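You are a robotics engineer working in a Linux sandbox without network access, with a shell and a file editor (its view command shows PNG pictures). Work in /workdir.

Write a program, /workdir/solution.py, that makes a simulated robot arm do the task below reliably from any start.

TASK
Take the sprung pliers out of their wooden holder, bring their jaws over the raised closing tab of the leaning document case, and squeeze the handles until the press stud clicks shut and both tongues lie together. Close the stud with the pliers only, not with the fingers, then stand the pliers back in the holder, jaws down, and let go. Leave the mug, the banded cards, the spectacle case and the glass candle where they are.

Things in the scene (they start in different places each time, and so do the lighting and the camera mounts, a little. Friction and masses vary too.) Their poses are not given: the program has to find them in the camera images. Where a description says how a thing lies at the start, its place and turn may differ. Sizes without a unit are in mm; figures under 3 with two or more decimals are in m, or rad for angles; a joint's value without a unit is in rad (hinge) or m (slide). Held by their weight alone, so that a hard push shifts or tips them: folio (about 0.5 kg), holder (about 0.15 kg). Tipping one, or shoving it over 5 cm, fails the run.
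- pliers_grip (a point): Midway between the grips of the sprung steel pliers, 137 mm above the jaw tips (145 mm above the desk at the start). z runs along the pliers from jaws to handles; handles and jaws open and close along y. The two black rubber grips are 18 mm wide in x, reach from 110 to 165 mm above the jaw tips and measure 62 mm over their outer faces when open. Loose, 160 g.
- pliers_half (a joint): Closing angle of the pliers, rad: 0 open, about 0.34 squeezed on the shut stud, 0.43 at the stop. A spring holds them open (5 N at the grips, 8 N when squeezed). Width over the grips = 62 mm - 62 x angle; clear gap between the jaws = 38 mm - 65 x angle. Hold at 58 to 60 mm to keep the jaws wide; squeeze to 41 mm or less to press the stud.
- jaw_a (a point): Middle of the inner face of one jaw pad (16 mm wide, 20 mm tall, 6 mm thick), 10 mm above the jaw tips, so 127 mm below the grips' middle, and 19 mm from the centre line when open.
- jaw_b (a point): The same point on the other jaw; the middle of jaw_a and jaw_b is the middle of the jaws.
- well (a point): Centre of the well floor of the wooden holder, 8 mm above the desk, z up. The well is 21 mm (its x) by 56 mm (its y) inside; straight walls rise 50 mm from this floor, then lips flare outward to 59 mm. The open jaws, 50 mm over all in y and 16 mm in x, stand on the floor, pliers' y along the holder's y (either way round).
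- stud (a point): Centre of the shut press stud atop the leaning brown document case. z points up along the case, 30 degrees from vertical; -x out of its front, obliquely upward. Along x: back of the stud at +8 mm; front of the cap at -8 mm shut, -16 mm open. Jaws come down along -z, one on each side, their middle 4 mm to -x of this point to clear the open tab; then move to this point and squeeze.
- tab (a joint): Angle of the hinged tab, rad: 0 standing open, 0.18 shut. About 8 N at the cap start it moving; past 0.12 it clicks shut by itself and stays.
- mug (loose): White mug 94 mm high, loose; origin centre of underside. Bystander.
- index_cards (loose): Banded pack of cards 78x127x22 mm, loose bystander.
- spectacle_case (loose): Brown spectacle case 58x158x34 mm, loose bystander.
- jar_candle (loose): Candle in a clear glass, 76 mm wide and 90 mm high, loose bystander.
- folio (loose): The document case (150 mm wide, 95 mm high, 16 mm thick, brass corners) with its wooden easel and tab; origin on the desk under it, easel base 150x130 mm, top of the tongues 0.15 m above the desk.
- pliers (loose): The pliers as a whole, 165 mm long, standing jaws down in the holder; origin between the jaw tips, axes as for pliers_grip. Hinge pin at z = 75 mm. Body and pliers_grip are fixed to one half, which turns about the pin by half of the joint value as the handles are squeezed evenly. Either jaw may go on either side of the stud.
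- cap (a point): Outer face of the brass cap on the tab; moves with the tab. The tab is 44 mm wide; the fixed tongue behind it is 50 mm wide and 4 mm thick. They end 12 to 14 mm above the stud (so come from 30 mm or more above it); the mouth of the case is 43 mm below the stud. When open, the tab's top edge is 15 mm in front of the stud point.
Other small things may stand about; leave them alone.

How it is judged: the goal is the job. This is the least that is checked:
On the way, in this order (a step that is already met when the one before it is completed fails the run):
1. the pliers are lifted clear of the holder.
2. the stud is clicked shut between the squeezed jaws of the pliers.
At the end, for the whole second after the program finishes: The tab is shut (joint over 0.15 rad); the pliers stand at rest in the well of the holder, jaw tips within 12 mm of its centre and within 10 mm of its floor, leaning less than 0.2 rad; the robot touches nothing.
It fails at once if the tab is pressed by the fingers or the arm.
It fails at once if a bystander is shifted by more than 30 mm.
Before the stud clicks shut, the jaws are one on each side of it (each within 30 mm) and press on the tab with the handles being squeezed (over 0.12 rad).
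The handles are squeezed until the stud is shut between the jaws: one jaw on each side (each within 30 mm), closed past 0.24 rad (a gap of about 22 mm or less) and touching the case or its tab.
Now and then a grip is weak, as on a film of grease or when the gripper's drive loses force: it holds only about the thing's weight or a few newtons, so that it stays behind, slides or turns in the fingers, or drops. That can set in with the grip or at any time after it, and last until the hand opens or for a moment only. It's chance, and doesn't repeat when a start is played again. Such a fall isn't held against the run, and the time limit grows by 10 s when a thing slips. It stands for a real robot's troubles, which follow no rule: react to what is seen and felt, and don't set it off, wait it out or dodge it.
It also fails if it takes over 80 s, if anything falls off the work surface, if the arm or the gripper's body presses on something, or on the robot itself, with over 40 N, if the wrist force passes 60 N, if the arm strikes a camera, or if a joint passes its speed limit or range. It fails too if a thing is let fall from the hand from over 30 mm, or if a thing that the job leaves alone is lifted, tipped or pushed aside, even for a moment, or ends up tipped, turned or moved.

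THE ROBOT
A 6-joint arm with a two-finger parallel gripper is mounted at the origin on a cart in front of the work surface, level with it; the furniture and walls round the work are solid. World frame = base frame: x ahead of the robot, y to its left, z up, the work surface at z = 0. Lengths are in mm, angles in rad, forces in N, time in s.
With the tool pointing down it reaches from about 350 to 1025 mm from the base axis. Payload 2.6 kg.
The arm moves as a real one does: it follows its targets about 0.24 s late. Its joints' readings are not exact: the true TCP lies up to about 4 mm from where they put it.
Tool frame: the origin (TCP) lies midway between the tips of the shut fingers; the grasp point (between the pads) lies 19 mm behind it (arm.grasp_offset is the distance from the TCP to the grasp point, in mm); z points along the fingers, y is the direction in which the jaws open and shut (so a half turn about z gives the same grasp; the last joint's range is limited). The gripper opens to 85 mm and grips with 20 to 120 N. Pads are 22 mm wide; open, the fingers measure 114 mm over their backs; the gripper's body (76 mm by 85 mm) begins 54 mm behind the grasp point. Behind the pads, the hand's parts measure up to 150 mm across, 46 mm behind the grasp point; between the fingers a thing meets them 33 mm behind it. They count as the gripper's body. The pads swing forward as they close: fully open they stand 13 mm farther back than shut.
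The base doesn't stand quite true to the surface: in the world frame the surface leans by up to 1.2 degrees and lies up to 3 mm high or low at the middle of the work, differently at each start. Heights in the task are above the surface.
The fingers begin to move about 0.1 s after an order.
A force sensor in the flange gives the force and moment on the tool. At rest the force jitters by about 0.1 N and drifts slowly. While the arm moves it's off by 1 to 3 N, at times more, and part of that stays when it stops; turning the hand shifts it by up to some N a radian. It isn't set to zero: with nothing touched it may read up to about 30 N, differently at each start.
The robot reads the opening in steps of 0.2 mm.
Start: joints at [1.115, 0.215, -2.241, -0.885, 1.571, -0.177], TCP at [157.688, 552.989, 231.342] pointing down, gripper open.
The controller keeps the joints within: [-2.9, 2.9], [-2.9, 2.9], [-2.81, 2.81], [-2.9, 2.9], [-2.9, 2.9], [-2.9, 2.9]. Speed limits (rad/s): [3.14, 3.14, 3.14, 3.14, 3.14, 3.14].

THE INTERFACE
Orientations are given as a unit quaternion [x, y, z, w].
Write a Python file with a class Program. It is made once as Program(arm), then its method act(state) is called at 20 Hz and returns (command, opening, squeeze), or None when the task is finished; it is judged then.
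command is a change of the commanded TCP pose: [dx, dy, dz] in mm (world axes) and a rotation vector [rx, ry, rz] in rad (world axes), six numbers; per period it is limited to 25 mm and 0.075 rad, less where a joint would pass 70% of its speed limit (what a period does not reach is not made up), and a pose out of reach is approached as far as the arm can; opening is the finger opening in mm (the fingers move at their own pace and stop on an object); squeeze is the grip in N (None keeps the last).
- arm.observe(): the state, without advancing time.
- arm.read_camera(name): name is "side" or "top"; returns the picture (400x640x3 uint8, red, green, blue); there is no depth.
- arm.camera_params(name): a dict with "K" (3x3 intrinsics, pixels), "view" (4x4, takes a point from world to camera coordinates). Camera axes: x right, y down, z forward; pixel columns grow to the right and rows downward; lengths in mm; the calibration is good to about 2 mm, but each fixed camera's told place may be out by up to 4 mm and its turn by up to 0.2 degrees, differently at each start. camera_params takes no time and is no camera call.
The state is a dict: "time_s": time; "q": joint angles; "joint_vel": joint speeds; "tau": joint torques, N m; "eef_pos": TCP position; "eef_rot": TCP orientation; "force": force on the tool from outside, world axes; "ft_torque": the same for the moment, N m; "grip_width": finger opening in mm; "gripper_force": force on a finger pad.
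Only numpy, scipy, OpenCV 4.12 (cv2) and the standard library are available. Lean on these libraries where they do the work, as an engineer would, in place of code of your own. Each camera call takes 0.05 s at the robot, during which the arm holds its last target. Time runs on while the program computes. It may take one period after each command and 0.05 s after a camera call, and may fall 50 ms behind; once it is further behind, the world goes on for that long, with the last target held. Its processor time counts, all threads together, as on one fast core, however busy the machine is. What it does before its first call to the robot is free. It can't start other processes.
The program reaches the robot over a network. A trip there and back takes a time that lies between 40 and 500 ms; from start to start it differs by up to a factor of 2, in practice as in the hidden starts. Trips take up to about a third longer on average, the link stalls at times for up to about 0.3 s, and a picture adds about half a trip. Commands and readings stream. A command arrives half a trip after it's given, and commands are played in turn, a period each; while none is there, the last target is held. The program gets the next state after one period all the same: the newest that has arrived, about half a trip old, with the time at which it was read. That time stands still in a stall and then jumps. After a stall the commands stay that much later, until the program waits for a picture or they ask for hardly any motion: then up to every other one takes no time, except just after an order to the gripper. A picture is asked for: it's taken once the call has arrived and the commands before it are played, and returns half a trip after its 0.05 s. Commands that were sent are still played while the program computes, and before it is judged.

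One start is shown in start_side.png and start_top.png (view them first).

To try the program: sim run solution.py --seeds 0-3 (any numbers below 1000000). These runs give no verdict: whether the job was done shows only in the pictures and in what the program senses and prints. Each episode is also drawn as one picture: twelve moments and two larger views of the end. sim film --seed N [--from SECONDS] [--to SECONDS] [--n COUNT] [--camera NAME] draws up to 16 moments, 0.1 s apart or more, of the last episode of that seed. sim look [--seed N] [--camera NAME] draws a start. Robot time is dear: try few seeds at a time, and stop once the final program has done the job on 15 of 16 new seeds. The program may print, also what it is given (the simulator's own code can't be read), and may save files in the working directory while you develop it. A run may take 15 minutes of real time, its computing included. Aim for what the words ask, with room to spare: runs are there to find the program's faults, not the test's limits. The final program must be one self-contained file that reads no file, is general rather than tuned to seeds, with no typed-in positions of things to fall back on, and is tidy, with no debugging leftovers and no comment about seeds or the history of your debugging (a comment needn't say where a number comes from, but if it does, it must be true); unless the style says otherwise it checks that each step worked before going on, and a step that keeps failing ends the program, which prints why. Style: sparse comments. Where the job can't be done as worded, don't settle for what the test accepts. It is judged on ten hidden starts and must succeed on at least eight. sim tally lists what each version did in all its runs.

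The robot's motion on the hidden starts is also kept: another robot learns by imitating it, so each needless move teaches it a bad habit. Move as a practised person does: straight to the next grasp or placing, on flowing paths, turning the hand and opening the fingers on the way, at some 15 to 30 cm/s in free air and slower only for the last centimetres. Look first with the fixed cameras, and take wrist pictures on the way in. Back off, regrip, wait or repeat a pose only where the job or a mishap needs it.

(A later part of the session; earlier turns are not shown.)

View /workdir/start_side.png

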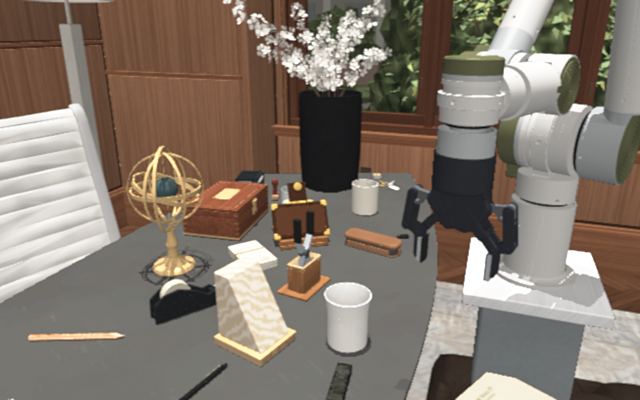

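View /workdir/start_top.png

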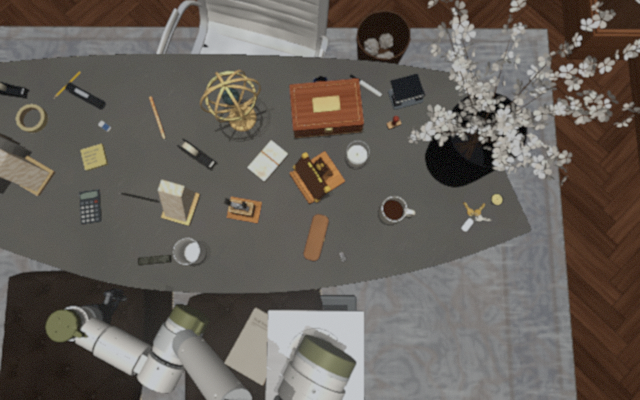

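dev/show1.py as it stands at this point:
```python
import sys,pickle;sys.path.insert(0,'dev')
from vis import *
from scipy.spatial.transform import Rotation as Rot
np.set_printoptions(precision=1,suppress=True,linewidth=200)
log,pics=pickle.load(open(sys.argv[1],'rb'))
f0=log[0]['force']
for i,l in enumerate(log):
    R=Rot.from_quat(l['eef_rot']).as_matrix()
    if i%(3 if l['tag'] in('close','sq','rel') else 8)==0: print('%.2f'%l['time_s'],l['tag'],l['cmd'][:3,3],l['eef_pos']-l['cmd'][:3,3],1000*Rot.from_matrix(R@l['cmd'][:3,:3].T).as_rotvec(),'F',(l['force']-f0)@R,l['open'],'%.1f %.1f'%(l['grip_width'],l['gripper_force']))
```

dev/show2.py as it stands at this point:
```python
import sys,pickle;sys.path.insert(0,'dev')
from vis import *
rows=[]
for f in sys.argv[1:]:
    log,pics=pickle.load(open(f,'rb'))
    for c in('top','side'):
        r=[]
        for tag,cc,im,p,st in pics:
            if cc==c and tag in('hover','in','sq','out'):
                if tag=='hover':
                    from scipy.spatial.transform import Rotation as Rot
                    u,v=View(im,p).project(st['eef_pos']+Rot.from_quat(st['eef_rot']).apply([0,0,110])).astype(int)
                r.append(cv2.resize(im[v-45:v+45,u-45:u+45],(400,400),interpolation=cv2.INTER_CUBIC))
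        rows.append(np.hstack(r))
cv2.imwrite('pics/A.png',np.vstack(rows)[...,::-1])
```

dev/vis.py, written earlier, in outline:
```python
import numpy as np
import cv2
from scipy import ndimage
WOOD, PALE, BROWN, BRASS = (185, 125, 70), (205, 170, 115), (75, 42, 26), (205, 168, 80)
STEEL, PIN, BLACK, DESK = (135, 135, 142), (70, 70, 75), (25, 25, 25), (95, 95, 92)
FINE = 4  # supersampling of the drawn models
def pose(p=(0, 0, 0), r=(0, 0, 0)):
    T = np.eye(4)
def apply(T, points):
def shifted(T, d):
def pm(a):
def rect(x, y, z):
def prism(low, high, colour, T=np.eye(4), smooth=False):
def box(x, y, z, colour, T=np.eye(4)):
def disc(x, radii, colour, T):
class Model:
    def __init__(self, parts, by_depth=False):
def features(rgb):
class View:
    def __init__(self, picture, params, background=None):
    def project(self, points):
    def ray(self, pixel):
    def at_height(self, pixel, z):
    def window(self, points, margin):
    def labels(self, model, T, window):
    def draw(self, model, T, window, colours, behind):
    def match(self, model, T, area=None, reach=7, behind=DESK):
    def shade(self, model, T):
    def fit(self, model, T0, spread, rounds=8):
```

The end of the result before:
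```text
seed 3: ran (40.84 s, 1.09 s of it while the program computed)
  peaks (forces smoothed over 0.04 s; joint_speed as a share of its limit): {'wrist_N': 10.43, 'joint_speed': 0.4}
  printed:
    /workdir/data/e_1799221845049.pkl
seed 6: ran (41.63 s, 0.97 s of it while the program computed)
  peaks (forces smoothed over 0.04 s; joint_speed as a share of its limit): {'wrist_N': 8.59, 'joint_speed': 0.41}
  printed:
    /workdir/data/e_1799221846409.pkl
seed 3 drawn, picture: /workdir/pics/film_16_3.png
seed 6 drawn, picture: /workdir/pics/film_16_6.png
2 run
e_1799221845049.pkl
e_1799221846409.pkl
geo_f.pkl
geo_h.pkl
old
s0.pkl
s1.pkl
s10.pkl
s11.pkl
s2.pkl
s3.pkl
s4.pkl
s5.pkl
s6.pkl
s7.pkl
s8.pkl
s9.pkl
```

```bash
cd /workdir; for f in data/e_*; do python3 dev/show1.py $f | grep -v -E " (go|back|off) "; echo; done; python3 dev/show2.py data/e_*.pkl
```

View /workdir/pics/film_16_6.png

View /workdir/pics/A.png

```text
0.00  [157.7 553.  231.3] [-1.7 -3.7 -3.8] [-9.2  4.5  0.8] F [0. 0. 0.] 85 85.4 0.0
6.18 down [398.9 278.5 198.1] [ 0.3 -0.2  1.1] [ 0.3 -0.8  3.3] F [ 0.8  1.3 -0.3] 85 85.0 0.0
7.44 down [398.9 278.5 168.8] [ 0.2 -0.1 29.7] [ 0.2 -0.5  0.5] F [ 0.4  1.3 -0.3] 85 85.0 0.0
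7.84 down [398.9 278.5 132.9] [ 0.5 -0.  49.2] [ 0.3 -0.9  0.5] F [ 0.6  2.6 -0.3] 85 85.0 0.0
8.23 down [398.9 278.5 128.6] [ 0.5 -0.1 16.4] [-0.6  1.3  0.4] F [ 0.1  1.3 -0. ] 85 85.0 0.0
8.62 down [398.9 278.5 128.6] [ 0.4 -0.1  1. ] [-0.   0.   0.4] F [0.6 1.1 0.4] 85 85.0 0.0
9.05 close [398.9 278.5 128.6] [ 0.3 -0.2  0.2] [ 0.2 -0.5  0.4] F [0.2 1.1 0.4] 59 85.0 0.0
9.27 close [398.9 278.5 128.6] [ 0.  -0.   0.1] [ 0.1 -0.2  0.9] F [0.3 1.4 0.1] 59 85.0 0.0
9.42 close [398.9 278.5 128.6] [-0.   0.1  0. ] [ 0.  -0.1  1.1] F [0.2 1.5 0.1] 59 85.0 0.0
9.57 close [398.9 278.5 128.6] [-0.   0.1 -0. ] [-0.  -0.   1.1] F [ 0.5  1.5 -0.1] 59 69.3 0.0
9.68 close [398.9 278.5 128.6] [1.  0.7 1.3] [ 2.3 -4.1  1.2] F [ 0.   1.1 -9.1] 59 59.2 8.1
9.86 close [398.9 278.5 128.6] [1.1 0.7 1.3] [ 2.2 -4.3  1.2] F [ 0.   1.3 -7.2] 59 59.2 7.9
10.01 close [398.9 278.5 128.6] [1.1 0.7 1.3] [ 2.3 -4.3  1.2] F [ 0.4  1.3 -7.5] 59 59.2 7.9
10.14 close [398.9 278.5 128.6] [1.1 0.7 1.3] [ 2.2 -4.3  1.2] F [-0.   1.2 -7.8] 59 59.2 7.9
10.30 close [398.9 278.5 128.6] [1.1 0.7 1.3] [ 2.2 -4.3  1.3] F [ 0.3  1.3 -7.7] 59 59.2 7.9
10.47 close [398.9 278.5 128.6] [1.1 0.7 1.3] [ 2.2 -4.3  1.2] F [ 0.1  1.  -7.6] 59 59.2 7.9
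11.47 lift [398.9 278.5 132.1] [ 1.1  0.7 -2.1] [ 2.3 -4.3  1.2] F [-0.   0.9 -7.6] 59 59.2 7.9
11.88 lift [398.9 278.5 163.6] [  1.    0.7 -33.6] [ 2.3 -3.6  1.1] F [ 0.6 -0.1 -6.3] 59 59.2 7.1
12.28 lift [398.9 278.5 199.6] [ -2.3  -0.9 -47.2] [-1.8  4.5  1.1] F [0.1 1.6 1.8] 59 59.0 4.2
12.64 carry [398.9 278.5 211.2] [ -2.4  -0.8 -30.2] [ -5.7   2.2 -11. ] F [1.6 1.8 2.2] 59 59.0 4.2
13.04 carry [404.9 273.6 237.8] [ -6.9   4.7 -32.1] [ -49.2  -18.7 -148.5] F [0.8 1.3 2. ] 59 59.0 4.2
13.46 carry [437.1 247.1 275.1] [-37.4  30.5 -51.9] [-108.7  -41.5 -322.2] F [1.1 1.  2.1] 59 59.0 4.2
13.87 carry [501.9 193.3 302.5] [-83.2  68.9 -44.9] [-146.4  -55.6 -433. ] F [-0.7  2.5  2.2] 59 59.0 4.2
14.24 carry [576.  130.2 309.8] [-109.9   94.2  -17.5] [-166.6  -71.  -497.6] F [-0.7  1.4  2.7] 59 59.0 4.2
14.68 carry [626.1  84.9 299.2] [-81.8  73.9  12. ] [-152.4  -64.7 -446.3] F [-0.7  2.9  2.2] 59 59.0 4.2
14.93 carry [640.1  68.7 281.7] [-52.2  53.8  29.1] [-151.5  -64.8 -464.7] F [-1.2  0.7  1.4] 59 59.0 4.1
15.48 carry [637.4  68.2 271.5] [-3.3 10.4 22. ] [ -70.9  -32.1 -224.1] F [0.4 1.  1.3] 59 59.0 4.0
15.85 carry [637.3  68.2 271.4] [1.2 2.2 8. ] [-20.1 -11.1 -70.5] F [-0.2  1.2  2.6] 59 59.0 4.0
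16.27 carry [637.3  68.2 271.4] [ 0.2 -1.1  0.6] [-0.3 -1.2 -5.8] F [-0.   0.8  1.2] 59 59.0 4.0
17.47 in [637.   68.3 270.8] [ 0.3 -0.1  0.5] [ 0.6 -0.2  0.9] F [-0.2  0.7  2. ] 59 59.0 4.0
17.88 in [633.8  69.4 265. ] [ 3.5 -1.2  6.4] [ 0.6 -0.2  0.9] F [-0.4  1.   1.8] 59 59.0 4.0
18.27 in [628.5  71.2 255.4] [ 6.4 -2.2 11.6] [0.7 1.9 1.7] F [0.  1.2 1.4] 59 59.0 4.0
18.67 in [623.1  73.1 245.4] [ 7.2 -2.7 11.5] [0.9 3.2 3.1] F [0.4 0.7 1.8] 59 59.0 4.0
19.07 in [619.2  74.4 238.2] [ 5.7 -2.4 10.4] [-0.9  0.4  2.3] F [-0.1  1.7  1.7] 59 59.0 4.0
19.46 in [618.4  74.7 236.8] [ 2.2 -0.8  4. ] [ 0.2 -0.1  1.1] F [-0.1  1.3  1.9] 59 59.0 4.0
19.88 in [618.4  74.7 236.8] [ 0.2 -0.1  0.3] [ 0.5 -0.3  0.9] F [0.4 1.5 1.4] 59 59.0 4.0
20.24 in [618.4  74.7 236.8] [ 0. -0.  0.] [ 0.5 -0.3  0.8] F [0.3 1.1 1.9] 59 59.0 4.0
21.26 sq [618.4  74.7 236.8] [0. 0. 0.] [ 0.5 -0.3  0.8] F [0.2 1.  1.6] 58 59.0 4.0
21.41 sq [618.4  74.7 236.8] [-0.  0.  0.] [ 0.5 -0.2  0.8] F [-0.1  1.4  1.8] 57 59.0 4.0
21.54 sq [618.4  74.7 236.8] [0. 0. 0.] [ 0.6 -0.2  0.8] F [-0.1  1.   1.9] 55 59.0 4.0
21.72 sq [618.4  74.7 236.8] [0. 0. 0.] [ 0.6 -0.3  0.8] F [0.5 0.8 1. ] 54 57.3 4.9
21.80 sq [618.4  74.7 236.8] [0. 0. 0.] [ 0.5 -0.3  0.8] F [-0.1  1.3  1.6] 52 57.1 5.4
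22.01 sq [618.4  74.7 236.8] [-0.1  0.2 -0. ] [0.8 0.1 0.8] F [ 0.2 -0.6  0.9] 51 55.2 7.0
22.17 sq [618.4  74.7 236.8] [-0.2  0.2 -0. ] [1.  0.2 0.7] F [-0.3 -0.5  1.8] 49 53.1 7.3
22.30 sq [618.4  74.7 236.8] [-0.1  0.2  0. ] [1.  0.  0.6] F [ 0.  -0.4  1.4] 48 52.1 7.4
22.40 sq [619.1  74.4 236.3] [-0.8  0.5  0.4] [ 1.1 -0.   0.7] F [ 0.1 -0.7  1.7] 46 51.2 7.6
22.61 sq [619.8  74.2 235.9] [-1.4  0.6  1. ] [ 1.  -0.4  0.6] F [-0.3 -0.5  0.4] 45 49.3 14.0
22.77 sq [620.5  74.  235.5] [-1.8  0.7  1.6] [ 0.6 -1.2  0.7] F [0.3 2.  0.3] 43 47.4 12.4
22.90 sq [621.2  73.7 235. ] [-2.4  0.9  2. ] [ 0.6 -1.3  0.7] F [0.1 1.7 1.1] 42 46.2 10.0
23.03 sq [621.6  73.6 234.8] [-3.   1.1  2.1] [ 0.7 -1.   0.7] F [-0.1  1.6  0.6] 40 44.5 14.3
23.20 sq [621.6  73.6 234.8] [-3.   1.1  2.1] [ 0.5 -1.1  0.7] F [0.2 2.7 1.9] 39 43.2 8.6
23.32 sq [621.6  73.6 234.8] [-2.2  1.1  1.5] [ 0.8 -0.5  0.7] F [0.  1.7 1.7] 37 41.6 8.0
23.49 sq [621.6  73.6 234.8] [-1.1  1.2  0.6] [1.2 0.3 0.7] F [-0.2 -1.7  0.2] 36 40.3 15.5
23.64 sq [621.6  73.6 234.8] [-0.4  1.2  0.6] [ 1.4 -0.2  0.6] F [ 0.3 -3.7 -1.5] 36 38.8 30.8
23.80 sq [621.6  73.6 234.8] [-0.   1.1  0.7] [ 1.4 -0.6  0.6] F [ 0.  -4.6 -3.1] 36 37.8 39.5
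23.93 sq [621.6  73.6 234.8] [-0.   1.1  0.6] [ 1.4 -0.6  0.6] F [-0.3 -4.7 -3.7] 36 37.8 39.6
24.12 sq [621.6  73.6 234.8] [0.  1.1 0.6] [ 1.3 -0.6  0.6] F [-0.2 -4.7 -3.2] 36 37.8 39.6
24.24 sq [621.6  73.6 234.8] [0.  1.1 0.6] [ 1.3 -0.6  0.6] F [ 0.  -5.1 -3.5] 36 37.8 39.6
24.41 sq [621.6  73.6 234.8] [0.  1.1 0.6] [ 1.4 -0.6  0.5] F [ 0.  -4.9 -3.5] 36 37.8 39.6
24.56 rel [621.6  73.6 234.8] [0.  1.1 0.6] [ 1.4 -0.6  0.6] F [ 0.1 -4.9 -3.4] 59 37.8 39.6
25.48 rel [621.6  73.6 234.8] [0.  1.1 0.6] [ 1.4 -0.6  0.6] F [-0.5 -4.8 -3.4] 59 37.8 39.6
25.63 rel [621.6  73.6 234.8] [0.  1.2 0.6] [ 1.4 -0.6  0.6] F [-0.3 -4.7 -3.3] 59 37.8 39.6
25.78 rel [621.6  73.6 234.8] [-0.1  0.9 -0.5] [0.9 0.5 0.6] F [0.4 1.  1.6] 59 49.9 6.9
25.88 rel [621.6  73.6 234.8] [ 0.2  0.9 -0.2] [ 0.8 -0.3  0.7] F [-0.1  0.9  1.4] 59 58.8 3.6
26.07 rel [621.6  73.6 234.8] [ 0.1  0.9 -0.3] [ 0.8 -0.1  0.7] F [-0.  1.  2.] 59 59.0 3.6
26.18 rel [621.6  73.6 234.8] [-0.   0.8 -0.5] [0.9 0.5 0.6] F [0.2 1.5 1.9] 59 59.0 3.6
26.59 out [627.   71.7 244.5] [ -5.3   1.8 -10.2] [0.5 0.3 0.6] F [0.2 1.4 1.9] 59 59.0 3.6
26.99 out [637.6  68.1 264. ] [-12.4   4.6 -25. ] [ 0.2 -4.   0.6] F [-0.1  1.9  2. ] 59 59.0 3.6
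27.40 out [640.6  67.1 269.4] [ -6.7   2.3 -12.8] [ 0.5 -1.   0.8] F [0.5 1.6 2.4] 59 59.0 3.6
27.77 out [640.6  67.1 269.4] [-0.6  0.2 -1.4] [ 0.5 -0.4  0.8] F [-0.6  1.2  1.9] 59 59.0 3.6
33.36 put [398.9 278.5 202.1] [-0.   0.   6.5] [-0.  -0.1  1.1] F [1.  1.5 1.5] 59 59.0 3.5
33.79 put [398.9 278.5 183.3] [ 0.1  0.1 21.1] [ 0.1 -0.4  1.1] F [0.9 1.2 2. ] 59 59.0 3.5
34.17 put [398.9 278.5 159.7] [ 0.1  0.1 32.8] [ 0.1 -0.3  1.1] F [0.9 1.6 1.9] 59 59.0 3.5
34.59 put [398.9 278.5 138.9] [ 0.2  0.1 30.1] [-0.   0.1  1.1] F [0.5 1.4 1.9] 59 59.0 3.5
34.97 put [398.9 278.5 128.8] [ 0.2  0.1 19.2] [-0.   0.2  1.1] F [0.6 0.8 1.3] 59 59.0 3.5
35.39 put [398.9 278.5 128.6] [0.  0.1 3.1] [-0.1  0.3  1.1] F [0.4 0.9 1.4] 59 59.0 3.5
35.77 put [398.9 278.5 128.6] [1.8 0.5 2.1] [ 1.1 -6.2  1. ] F [ 0.1  3.7 -9.7] 59 59.0 6.1
36.18 put [398.9 278.5 128.6] [1.9 0.5 2. ] [ 1.3 -6.6  1. ] F [ -0.1   3.4 -10. ] 85 59.0 6.2
36.58 put [398.9 278.5 128.6] [0.8 0.2 0.9] [ 0.5 -3.4  1.2] F [ 0.7  1.  -0.6] 85 77.4 0.0
36.95 put [398.9 278.5 128.6] [0.6 0.1 0.6] [ 0.1 -2.7  1.1] F [0.8 1.3 0.4] 85 85.0 0.0

0.00  [157.7 553.  231.3] [-0.6 -1.1 -1.2] [-4.3  2.1  1.1] F [0. 0. 0.] 85 85.4 0.0
6.12 down [520.7 171.6 199.2] [-0.6 -0.6  0.8] [-0.   0.4  4.4] F [ 3.7  3.4 -0.4] 85 85.0 0.0
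7.43 down [520.7 171.6 169.9] [ 0.3 -0.5 29.9] [ 0.  -0.6  0.1] F [ 3.8  2.9 -0.2] 85 85.0 0.0
7.81 down [520.7 171.6 134. ] [ 2.1  0.3 53.5] [ 0.5 -4.   1.1] F [ 3.9  2.9 -0.6] 85 85.0 0.0
8.18 down [520.7 171.6 129.7] [ 1.1  0.2 22.8] [ 0.  -0.3  1. ] F [ 4.5  2.8 -0.7] 85 85.0 0.0
8.61 down [520.7 171.6 129.7] [0.3 0.1 1.3] [ 0.  -0.3  1. ] F [ 3.9  2.9 -0.2] 85 85.0 0.0
9.08 close [520.7 171.6 129.7] [0.1 0.1 0.2] [ 0.1 -0.3  1.1] F [ 3.9  2.6 -0.8] 59 85.0 0.0
9.23 close [520.7 171.6 129.7] [0.1 0.  0.1] [ 0.  -0.2  1. ] F [ 4.   3.  -0.3] 59 85.0 0.0
9.33 close [520.7 171.6 129.7] [0. 0. 0.] [ 0.  -0.1  1. ] F [ 4.   3.  -0.4] 59 85.0 0.0
9.53 close [520.7 171.6 129.7] [0. 0. 0.] [ 0.  -0.1  1. ] F [ 3.8  2.9 -0.3] 59 69.3 0.0
9.65 close [520.7 171.6 129.7] [1.3 0.4 1.4] [ 1.4 -4.7  1.1] F [  2.6   1.4 -12.1] 59 59.2 7.7
9.74 close [520.7 171.6 129.7] [1.4 0.3 1.5] [ 0.9 -4.9  1.1] F [ 4.   2.  -7.5] 59 59.2 6.4
9.94 close [520.7 171.6 129.7] [1.4 0.3 1.5] [ 0.9 -4.9  1.1] F [ 3.8  2.  -7.9] 59 59.2 6.7
10.10 close [520.7 171.6 129.7] [1.4 0.3 1.5] [ 1.  -4.9  1.1] F [ 3.7  1.9 -8.1] 59 59.2 6.6
10.20 close [520.7 171.6 129.7] [1.4 0.3 1.5] [ 1.  -4.9  1.1] F [ 3.9  2.1 -8.1] 59 59.2 6.6
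10.43 close [520.7 171.6 129.7] [1.4 0.3 1.5] [ 1.  -4.9  1.1] F [ 3.9  1.9 -7.8] 59 59.2 6.6
11.57 lift [520.7 171.6 133.1] [ 1.4  0.3 -2. ] [ 0.9 -4.9  1.1] F [ 4.2  2.1 -8. ] 59 59.2 6.6
11.97 lift [520.7 171.6 164.7] [  1.4   0.3 -33.5] [ 0.9 -4.9  1.1] F [ 3.6  2.3 -8.1] 59 59.2 6.6
12.32 lift [520.7 171.6 200.7] [ -3.3  -0.3 -59.3] [-0.9  7.8  1.2] F [4.5 2.8 1.8] 59 59.0 4.0
12.76 carry [520.8 171.5 212.3] [ -0.8   0.  -33.9] [-4.2  2.5 -8. ] F [4.  3.6 1.2] 59 59.0 4.0
13.18 carry [522.  161.6 238.8] [ -1.2  10.  -32.2] [ -48.3    9.  -109.2] F [4.1 2.8 1.4] 59 59.0 4.0
13.58 carry [529.  107.8 276. ] [ -8.7  63.1 -55.3] [-113.7   23.9 -250.2] F [3.1 2.6 2. ] 59 59.0 4.0
13.97 carry [542.6  -1.3 303.1] [-19.2 149.3 -51.4] [-160.2   34.  -356.1] F [3.1 3.2 2.8] 59 59.0 4.0
14.37 carry [ 557.5 -128.4  310.1] [-24.  202.5 -23.7] [-181.3   39.1 -399. ] F [ 2.5  3.5 -1.1] 59 59.0 4.0
14.59 carry [ 566.4 -218.1  299.2] [-24.4 228.6   1.2] [-223.6   47.5 -491.2] F [3.5 2.  0.8] 59 59.0 4.0
15.18 carry [ 567.1 -248.4  281.7] [ -7.3 100.4  30.8] [-159.1   27.2 -343. ] F [1.8 2.1 0.8] 59 59.0 4.0
15.58 carry [ 565.3 -247.8  271.5] [ 2.2 27.3 28.9] [ -98.7   14.4 -219.2] F [1.3 2.6 1.4] 59 59.0 4.1
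15.99 carry [ 565.2 -247.8  271.3] [ 2.1  1.9 11.3] [-28.7   0.4 -63.4] F [1.  2.1 0.4] 59 59.0 4.1
16.36 carry [ 565.2 -247.8  271.3] [0.3 0.4 1.4] [-2.5 -0.9 -5.2] F [0.7 2.  0.3] 59 59.0 4.1
17.65 in [ 565.1 -247.5  270.8] [ 0.1 -0.3  0.6] [ 0.2 -0.6  0.8] F [0.5 2.  0.2] 59 59.0 4.1
18.06 in [ 563.7 -244.4  264.9] [ 1.5 -3.4  6.4] [ 0.2 -0.5  0.8] F [0.9 1.9 0. ] 59 59.0 4.1
18.45 in [ 561.4 -239.4  255.3] [ 2.8 -7.6 13.3] [ 0.4 -0.3  0.8] F [0.6 2.1 0. ] 59 59.0 4.1
18.83 in [ 558.9 -234.1  245.3] [ 2.8 -9.6 15.3] [-0.7 -0.2  0.7] F [0.7 1.6 0.2] 59 59.0 4.1
19.25 in [ 557.2 -230.4  238.2] [ 3.7 -7.5 13.2] [-2.7 -3.5  0.8] F [ 0.3  1.5 -6.1] 59 59.0 5.9
19.63 in [ 556.8 -229.6  236.7] [ 1.  -2.   4.6] [1.  0.3 1.4] F [ 0.9 -0.2 -0.3] 59 59.0 5.7
20.03 in [ 556.8 -229.6  236.7] [ 0.  -0.2  0.3] [ 0.6 -0.1  0.8] F [ 1.   0.1 -0.7] 59 59.0 5.7
20.43 in [ 556.8 -229.6  236.7] [ 0.   0.  -0.1] [ 0.4 -0.5  0.8] F [ 0.7 -0.5 -0.4] 59 59.0 5.9
21.52 sq [ 556.8 -229.6  236.7] [-0.   0.  -0.1] [ 0.4 -0.5  0.8] F [0.7 0.  0.1] 58 59.0 5.9
21.66 sq [ 556.8 -229.6  236.7] [-0.   0.  -0.1] [ 0.4 -0.5  0.8] F [ 0.7 -0.3 -0.3] 57 59.0 5.9
21.81 sq [ 556.8 -229.6  236.7] [-0.   0.  -0.1] [ 0.4 -0.4  0.8] F [ 0.5  0.  -0.2] 55 59.0 5.9
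21.96 sq [ 556.8 -229.6  236.7] [ 0.1 -0.1 -0. ] [ 0.1 -0.6  0.8] F [0.9 0.1 0.4] 54 58.1 5.6
22.07 sq [ 556.8 -229.6  236.7] [0.1 0.  0.1] [ 0.2 -0.8  0.9] F [ 0.8 -0.8 -0.5] 52 57.1 6.5
22.25 sq [ 556.8 -229.6  236.7] [ 0.1 -0.   0. ] [ 0.1 -0.7  0.9] F [ 0.9 -0.1 -0.4] 51 56.2 6.6
22.41 sq [ 556.8 -229.6  236.7] [-0.   0.  -0.1] [ 0.3 -0.4  0.8] F [0.6 0.1 0.2] 49 54.2 8.2
22.56 sq [ 556.8 -229.6  236.7] [ 0.  -0.  -0.1] [ 0.3 -0.4  0.7] F [ 0.1  0.2 -0.1] 48 52.7 8.7
22.63 sq [ 557.2 -230.3  236.2] [-0.3  0.6  0.4] [ 0.2 -0.5  0.8] F [0.6 0.1 0.8] 46 52.1 8.4
22.88 sq [ 557.5 -230.9  235.8] [-0.5  1.1  0.9] [-0.3 -0.8  0.8] F [ 0.6  0.4 -1.2] 45 49.5 20.9
23.00 sq [ 557.8 -231.6  235.4] [-0.7  1.3  1.5] [-1.5 -1.4  1.1] F [ 0.7  2.7 -0.5] 43 48.3 16.1
23.14 sq [ 558.1 -232.3  235. ] [-1.1  2.1  1.7] [-1.2 -1.   1. ] F [0.3 3.1 1.1] 42 47.2 11.3
23.32 sq [ 558.3 -232.7  234.7] [-1.2  2.6  1.6] [-0.8 -0.6  0.9] F [ 0.5  3.3 -0.1] 40 45.3 9.6
23.47 sq [ 558.3 -232.7  234.7] [-1.5  2.9  0.3] [0.8 1.3 1.1] F [0.9 2.5 0.1] 39 43.5 9.6
23.56 sq [ 558.3 -232.7  234.7] [-1.6  2.8 -0.3] [1.5 2.1 0.8] F [0.6 2.5 0. ] 37 42.8 12.5
23.73 sq [ 558.3 -232.7  234.7] [-1.   2.7 -0.8] [2.2 2.6 1. ] F [-0.1  0.9  1. ] 36 41.4 21.4
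23.92 sq [ 558.3 -232.7  234.7] [-0.1  1.8 -0.4] [0.9 1.4 1.1] F [0.4 1.5 1.9] 36 39.7 39.6
24.02 sq [ 558.3 -232.7  234.7] [ 0.1  1.6 -0.4] [1.  0.9 1.8] F [0.9 1.7 1.9] 36 39.7 39.8
24.20 sq [ 558.3 -232.7  234.7] [ 0.   0.9 -0.3] [0.9 0.4 1.3] F [0.9 2.4 2.4] 36 39.7 39.8
24.34 sq [ 558.3 -232.7  234.7] [-0.1  0.4 -0.2] [0.8 0.1 0.8] F [1.2 2.5 2.2] 36 39.7 39.8
24.52 sq [ 558.3 -232.7  234.7] [ 0.   0.1 -0.1] [ 0.4 -0.5  0.6] F [0.8 3.  2.8] 36 39.7 39.8
24.68 sq [ 558.3 -232.7  234.7] [-0.   0.  -0.1] [ 0.5 -0.5  0.6] F [1.  3.  2.6] 36 39.7 39.9
24.80 rel [ 558.3 -232.7  234.7] [-0.   0.  -0.2] [ 0.5 -0.4  0.6] F [0.6 2.6 2.6] 59 39.7 39.8
25.90 rel [ 558.3 -232.7  234.7] [ 0.1 -0.2 -0. ] [ 0.  -0.7  0.8] F [0.8 3.  3.6] 59 39.7 39.9
26.01 rel [ 558.3 -232.7  234.7] [ 0.1 -0.2 -0. ] [ 0.1 -0.6  0.7] F [0.9 3.  3.6] 59 39.7 39.9
26.19 rel [ 558.3 -232.7  234.7] [ 0.  -0.1 -0.1] [ 0.1 -0.4  0.8] F [0.6 3.8 3.8] 59 41.3 18.3
26.30 rel [ 558.3 -232.7  234.7] [ 0.6 -0.4  0.7] [-0.5 -2.2  0.4] F [ 0.4  1.8 -0.1] 59 56.5 6.1
26.50 rel [ 558.3 -232.7  234.7] [ 0.7 -0.5  0.7] [-0.6 -2.3  0.5] F [0.4 1.9 0.4] 59 59.0 3.8
26.65 rel [ 558.3 -232.7  234.7] [ 0.6 -0.5  0.6] [-0.4 -2.1  0.5] F [0.7 1.8 0.6] 59 59.0 3.8
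27.05 out [ 560.7 -237.9  244.4] [-1.7  4.7 -9.2] [-0.4 -2.1  0.5] F [ 0.7  1.8 -0. ] 59 59.0 3.8
27.46 out [ 565.4 -248.1  263.9] [ -4.6  12.3 -24.9] [-1.6 -4.7  0.2] F [0.5 1.9 0.9] 59 59.0 3.8
27.83 out [ 566.7 -250.9  269.3] [ -3.2   7.5 -16.2] [2.1 0.7 0.4] F [0.1 1.8 0.6] 59 59.0 3.8
28.25 out [ 566.7 -250.9  269.3] [-0.2  0.6 -1.5] [ 0.4 -0.5  0.7] F [0.5 2.  0.7] 59 59.0 3.8
34.11 put [520.7 171.6 203.2] [-0.   0.   6.5] [-0.1 -0.1  1.1] F [3.9 2.9 1.2] 59 59.0 3.8
34.50 put [520.7 171.6 184.4] [ 0.1  0.1 23.4] [-0.  -0.6  1.1] F [4.2 3.3 1.1] 59 59.0 3.8
34.90 put [520.7 171.6 160.8] [ 0.1  0.1 34.4] [-0.1 -0.2  1.1] F [3.9 2.3 1.2] 59 59.0 3.8
35.26 put [520.7 171.6 140. ] [ 0.2  0.1 36. ] [-0.1  0.1  1.1] F [3.5 3.1 1.5] 59 59.0 3.8
35.70 put [520.7 171.6 129.9] [ 0.2  0.  20.9] [-0.1  0.1  1.1] F [3.6 2.9 1.5] 59 59.0 3.8
36.10 put [520.7 171.6 129.7] [0. 0. 5.] [-0.1  0.2  1. ] F [3.  3.  0.8] 59 59.0 3.8
36.40 put [520.7 171.6 129.7] [0.9 0.  1.5] [-0.2 -2.8  1. ] F [ 3.9  3.7 -4.1] 59 59.0 6.0
36.93 put [520.7 171.6 129.7] [1.2 0.1 1.4] [ 0.1 -4.   1. ] F [ 3.8  3.2 -6.1] 85 59.0 6.3
37.33 put [520.7 171.6 129.7] [0.1 0.  0.2] [-0.1 -1.   1. ] F [ 4.2  2.8 -0.2] 85 76.4 0.0
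37.72 put [520.7 171.6 129.7] [-0. -0.  0.] [-0.1 -0.5  1. ] F [3.9 3.2 0.2] 85 85.0 0.0
```

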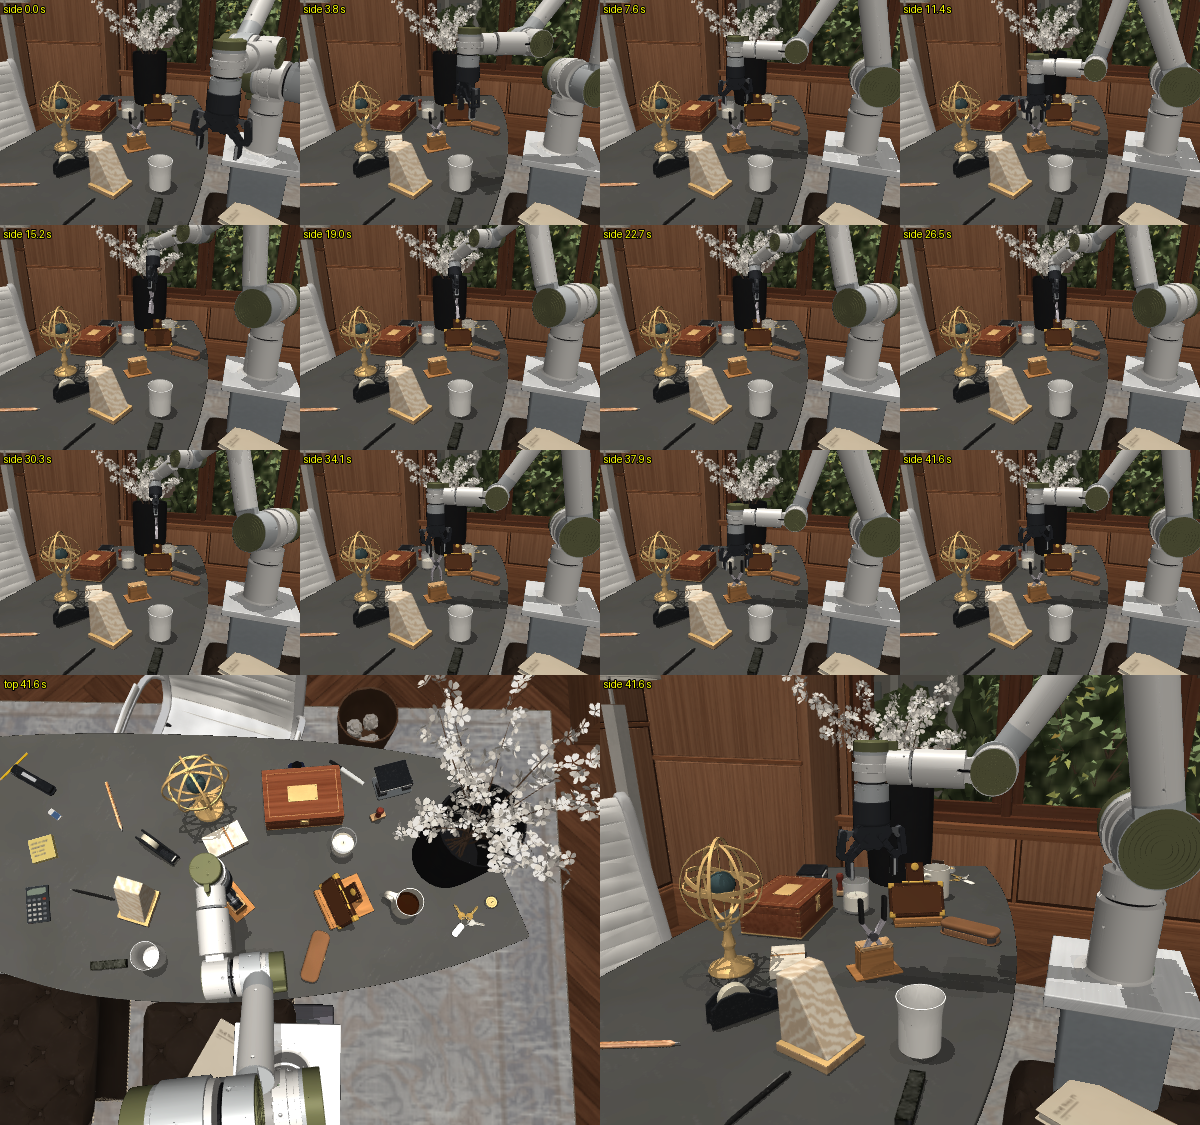

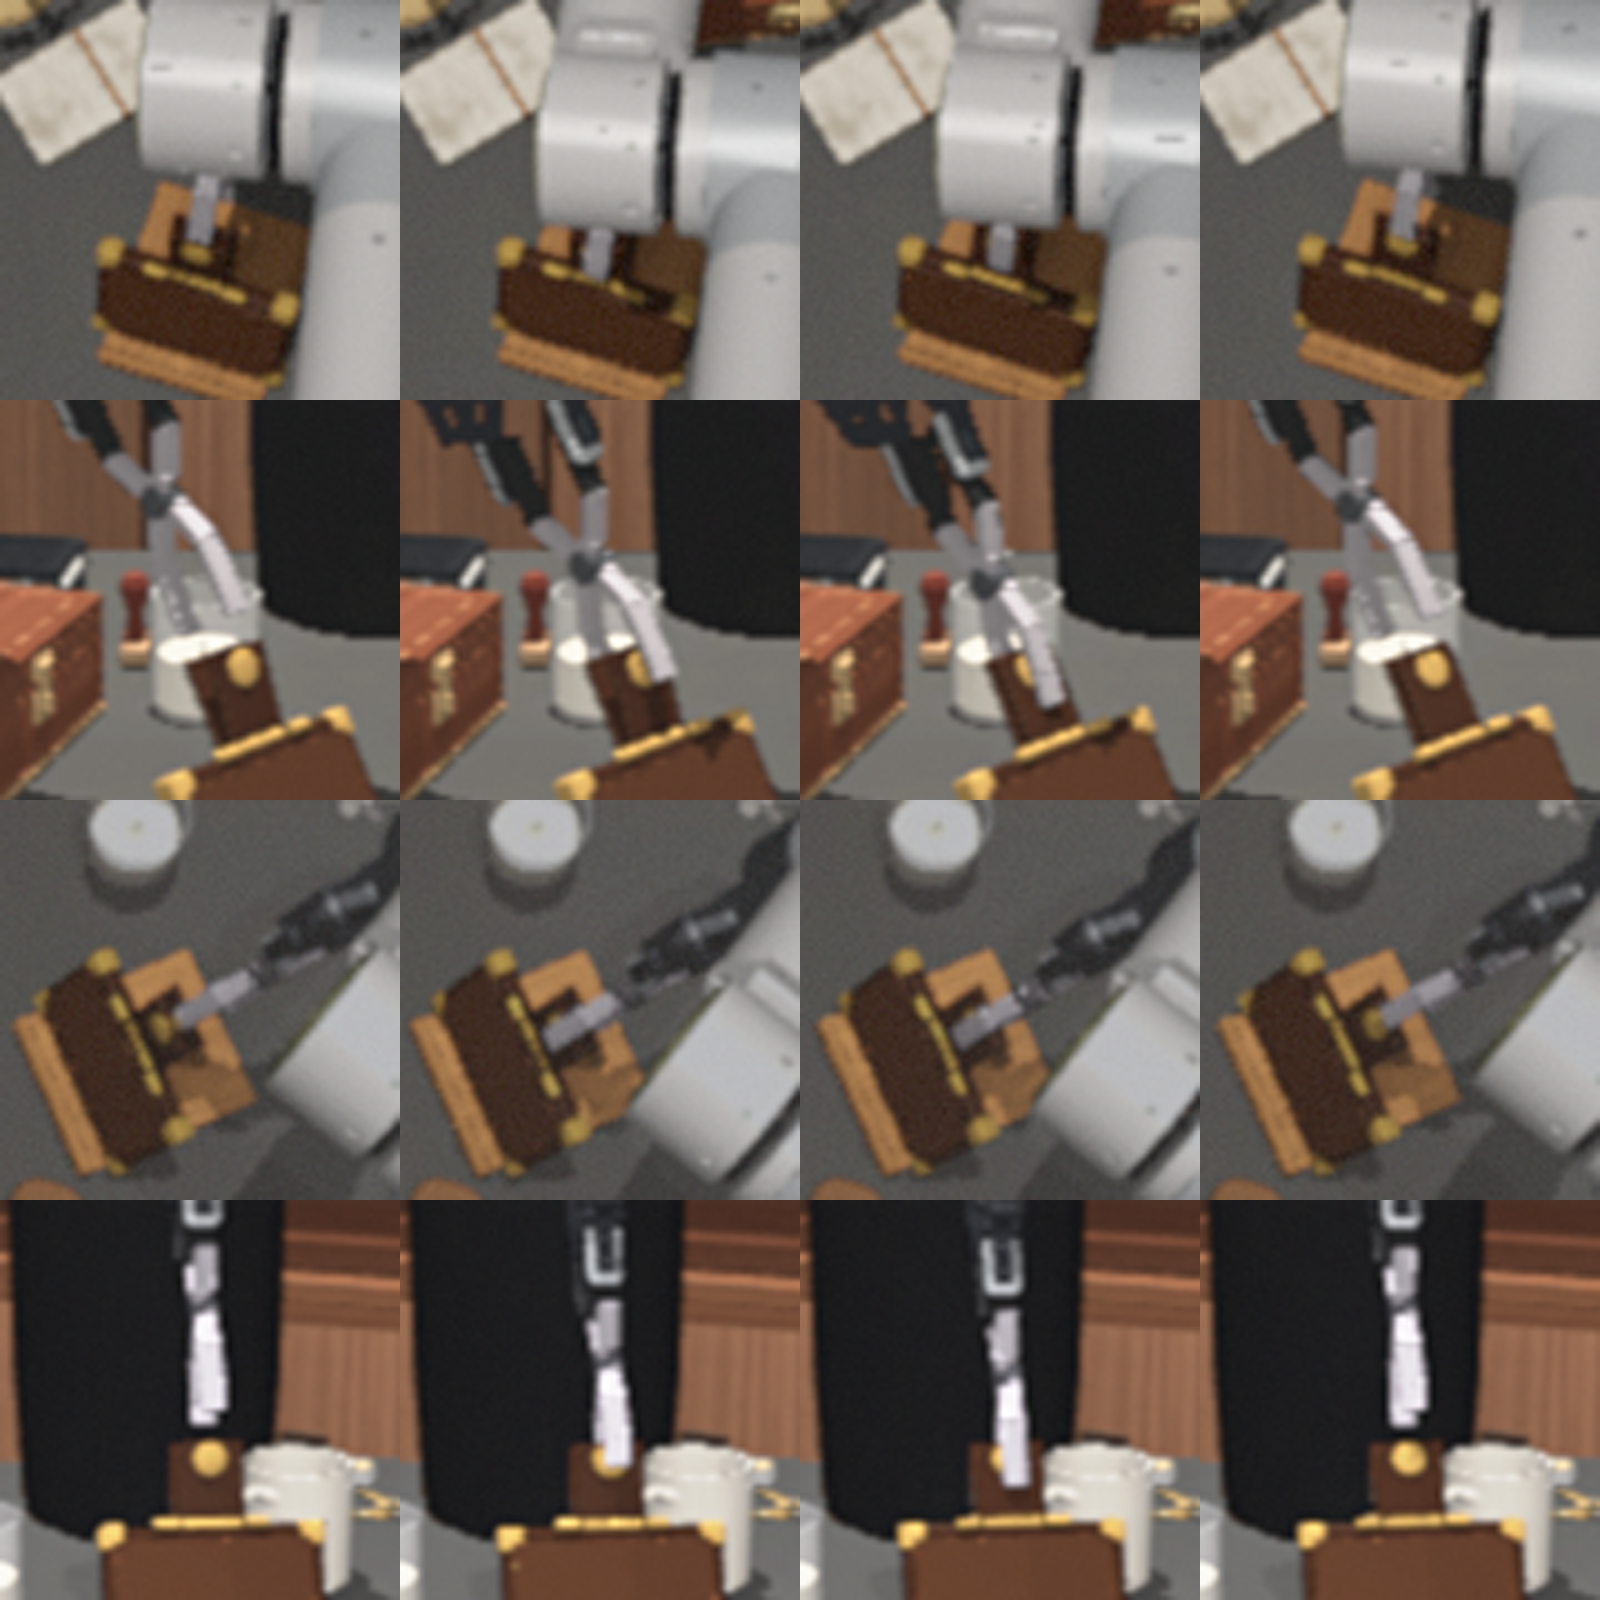

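```bash
cd /workdir; cat > dev/v3.py <<'E'
import sys,pickle,glob;sys.path.insert(0,'dev')
from vis import *
from scipy.spatial.transform import Rotation as Rot
def cr(im,c,r): 
    u,v=np.round(c).astype(int);return cv2.resize(cv2.getRectSubPix(im,(2*r,2*r),(float(u),float(v))),(390,390),interpolation=cv2.INTER_LANCZOS4)
L=[]
for i in(0,11):
    d=pickle.load(open(f'data/s{i}.pkl','rb'))
    for c,r in(('top',35),('side',60)):
        L.append(cr(d[c][0],View(d[c][0],d[c+'_p']).project(d['st']['eef_pos']+[0,0,300]),r))
for f in sorted(glob.glob('data/e_*')):
    log,pics=pickle.load(open(f,'rb'))
    for tag,c,im,p,st in pics:
        if tag in('above','end') : L.append(cr(im,View(im,p).project(st['eef_pos']+[0,0,-70]),55))
for f in sorted(glob.glob('data/old/e_*')):
    log,pics=pickle.load(open(f,'rb'))
    for tag,c,im,p,st in pics:
        if tag in('above','grip') and c=='side' : L.append(cr(im,View(im,p).project(st['eef_pos']+Rot.from_quat(st['eef_rot']).apply([0,0,50])),75))
cv2.imwrite('pics/A.png',np.vstack([np.hstack(L[i*4:i*4+4]) for i in range(4)])[...,::-1])
E
python3 dev/v3.py
```

View /workdir/pics/A.png

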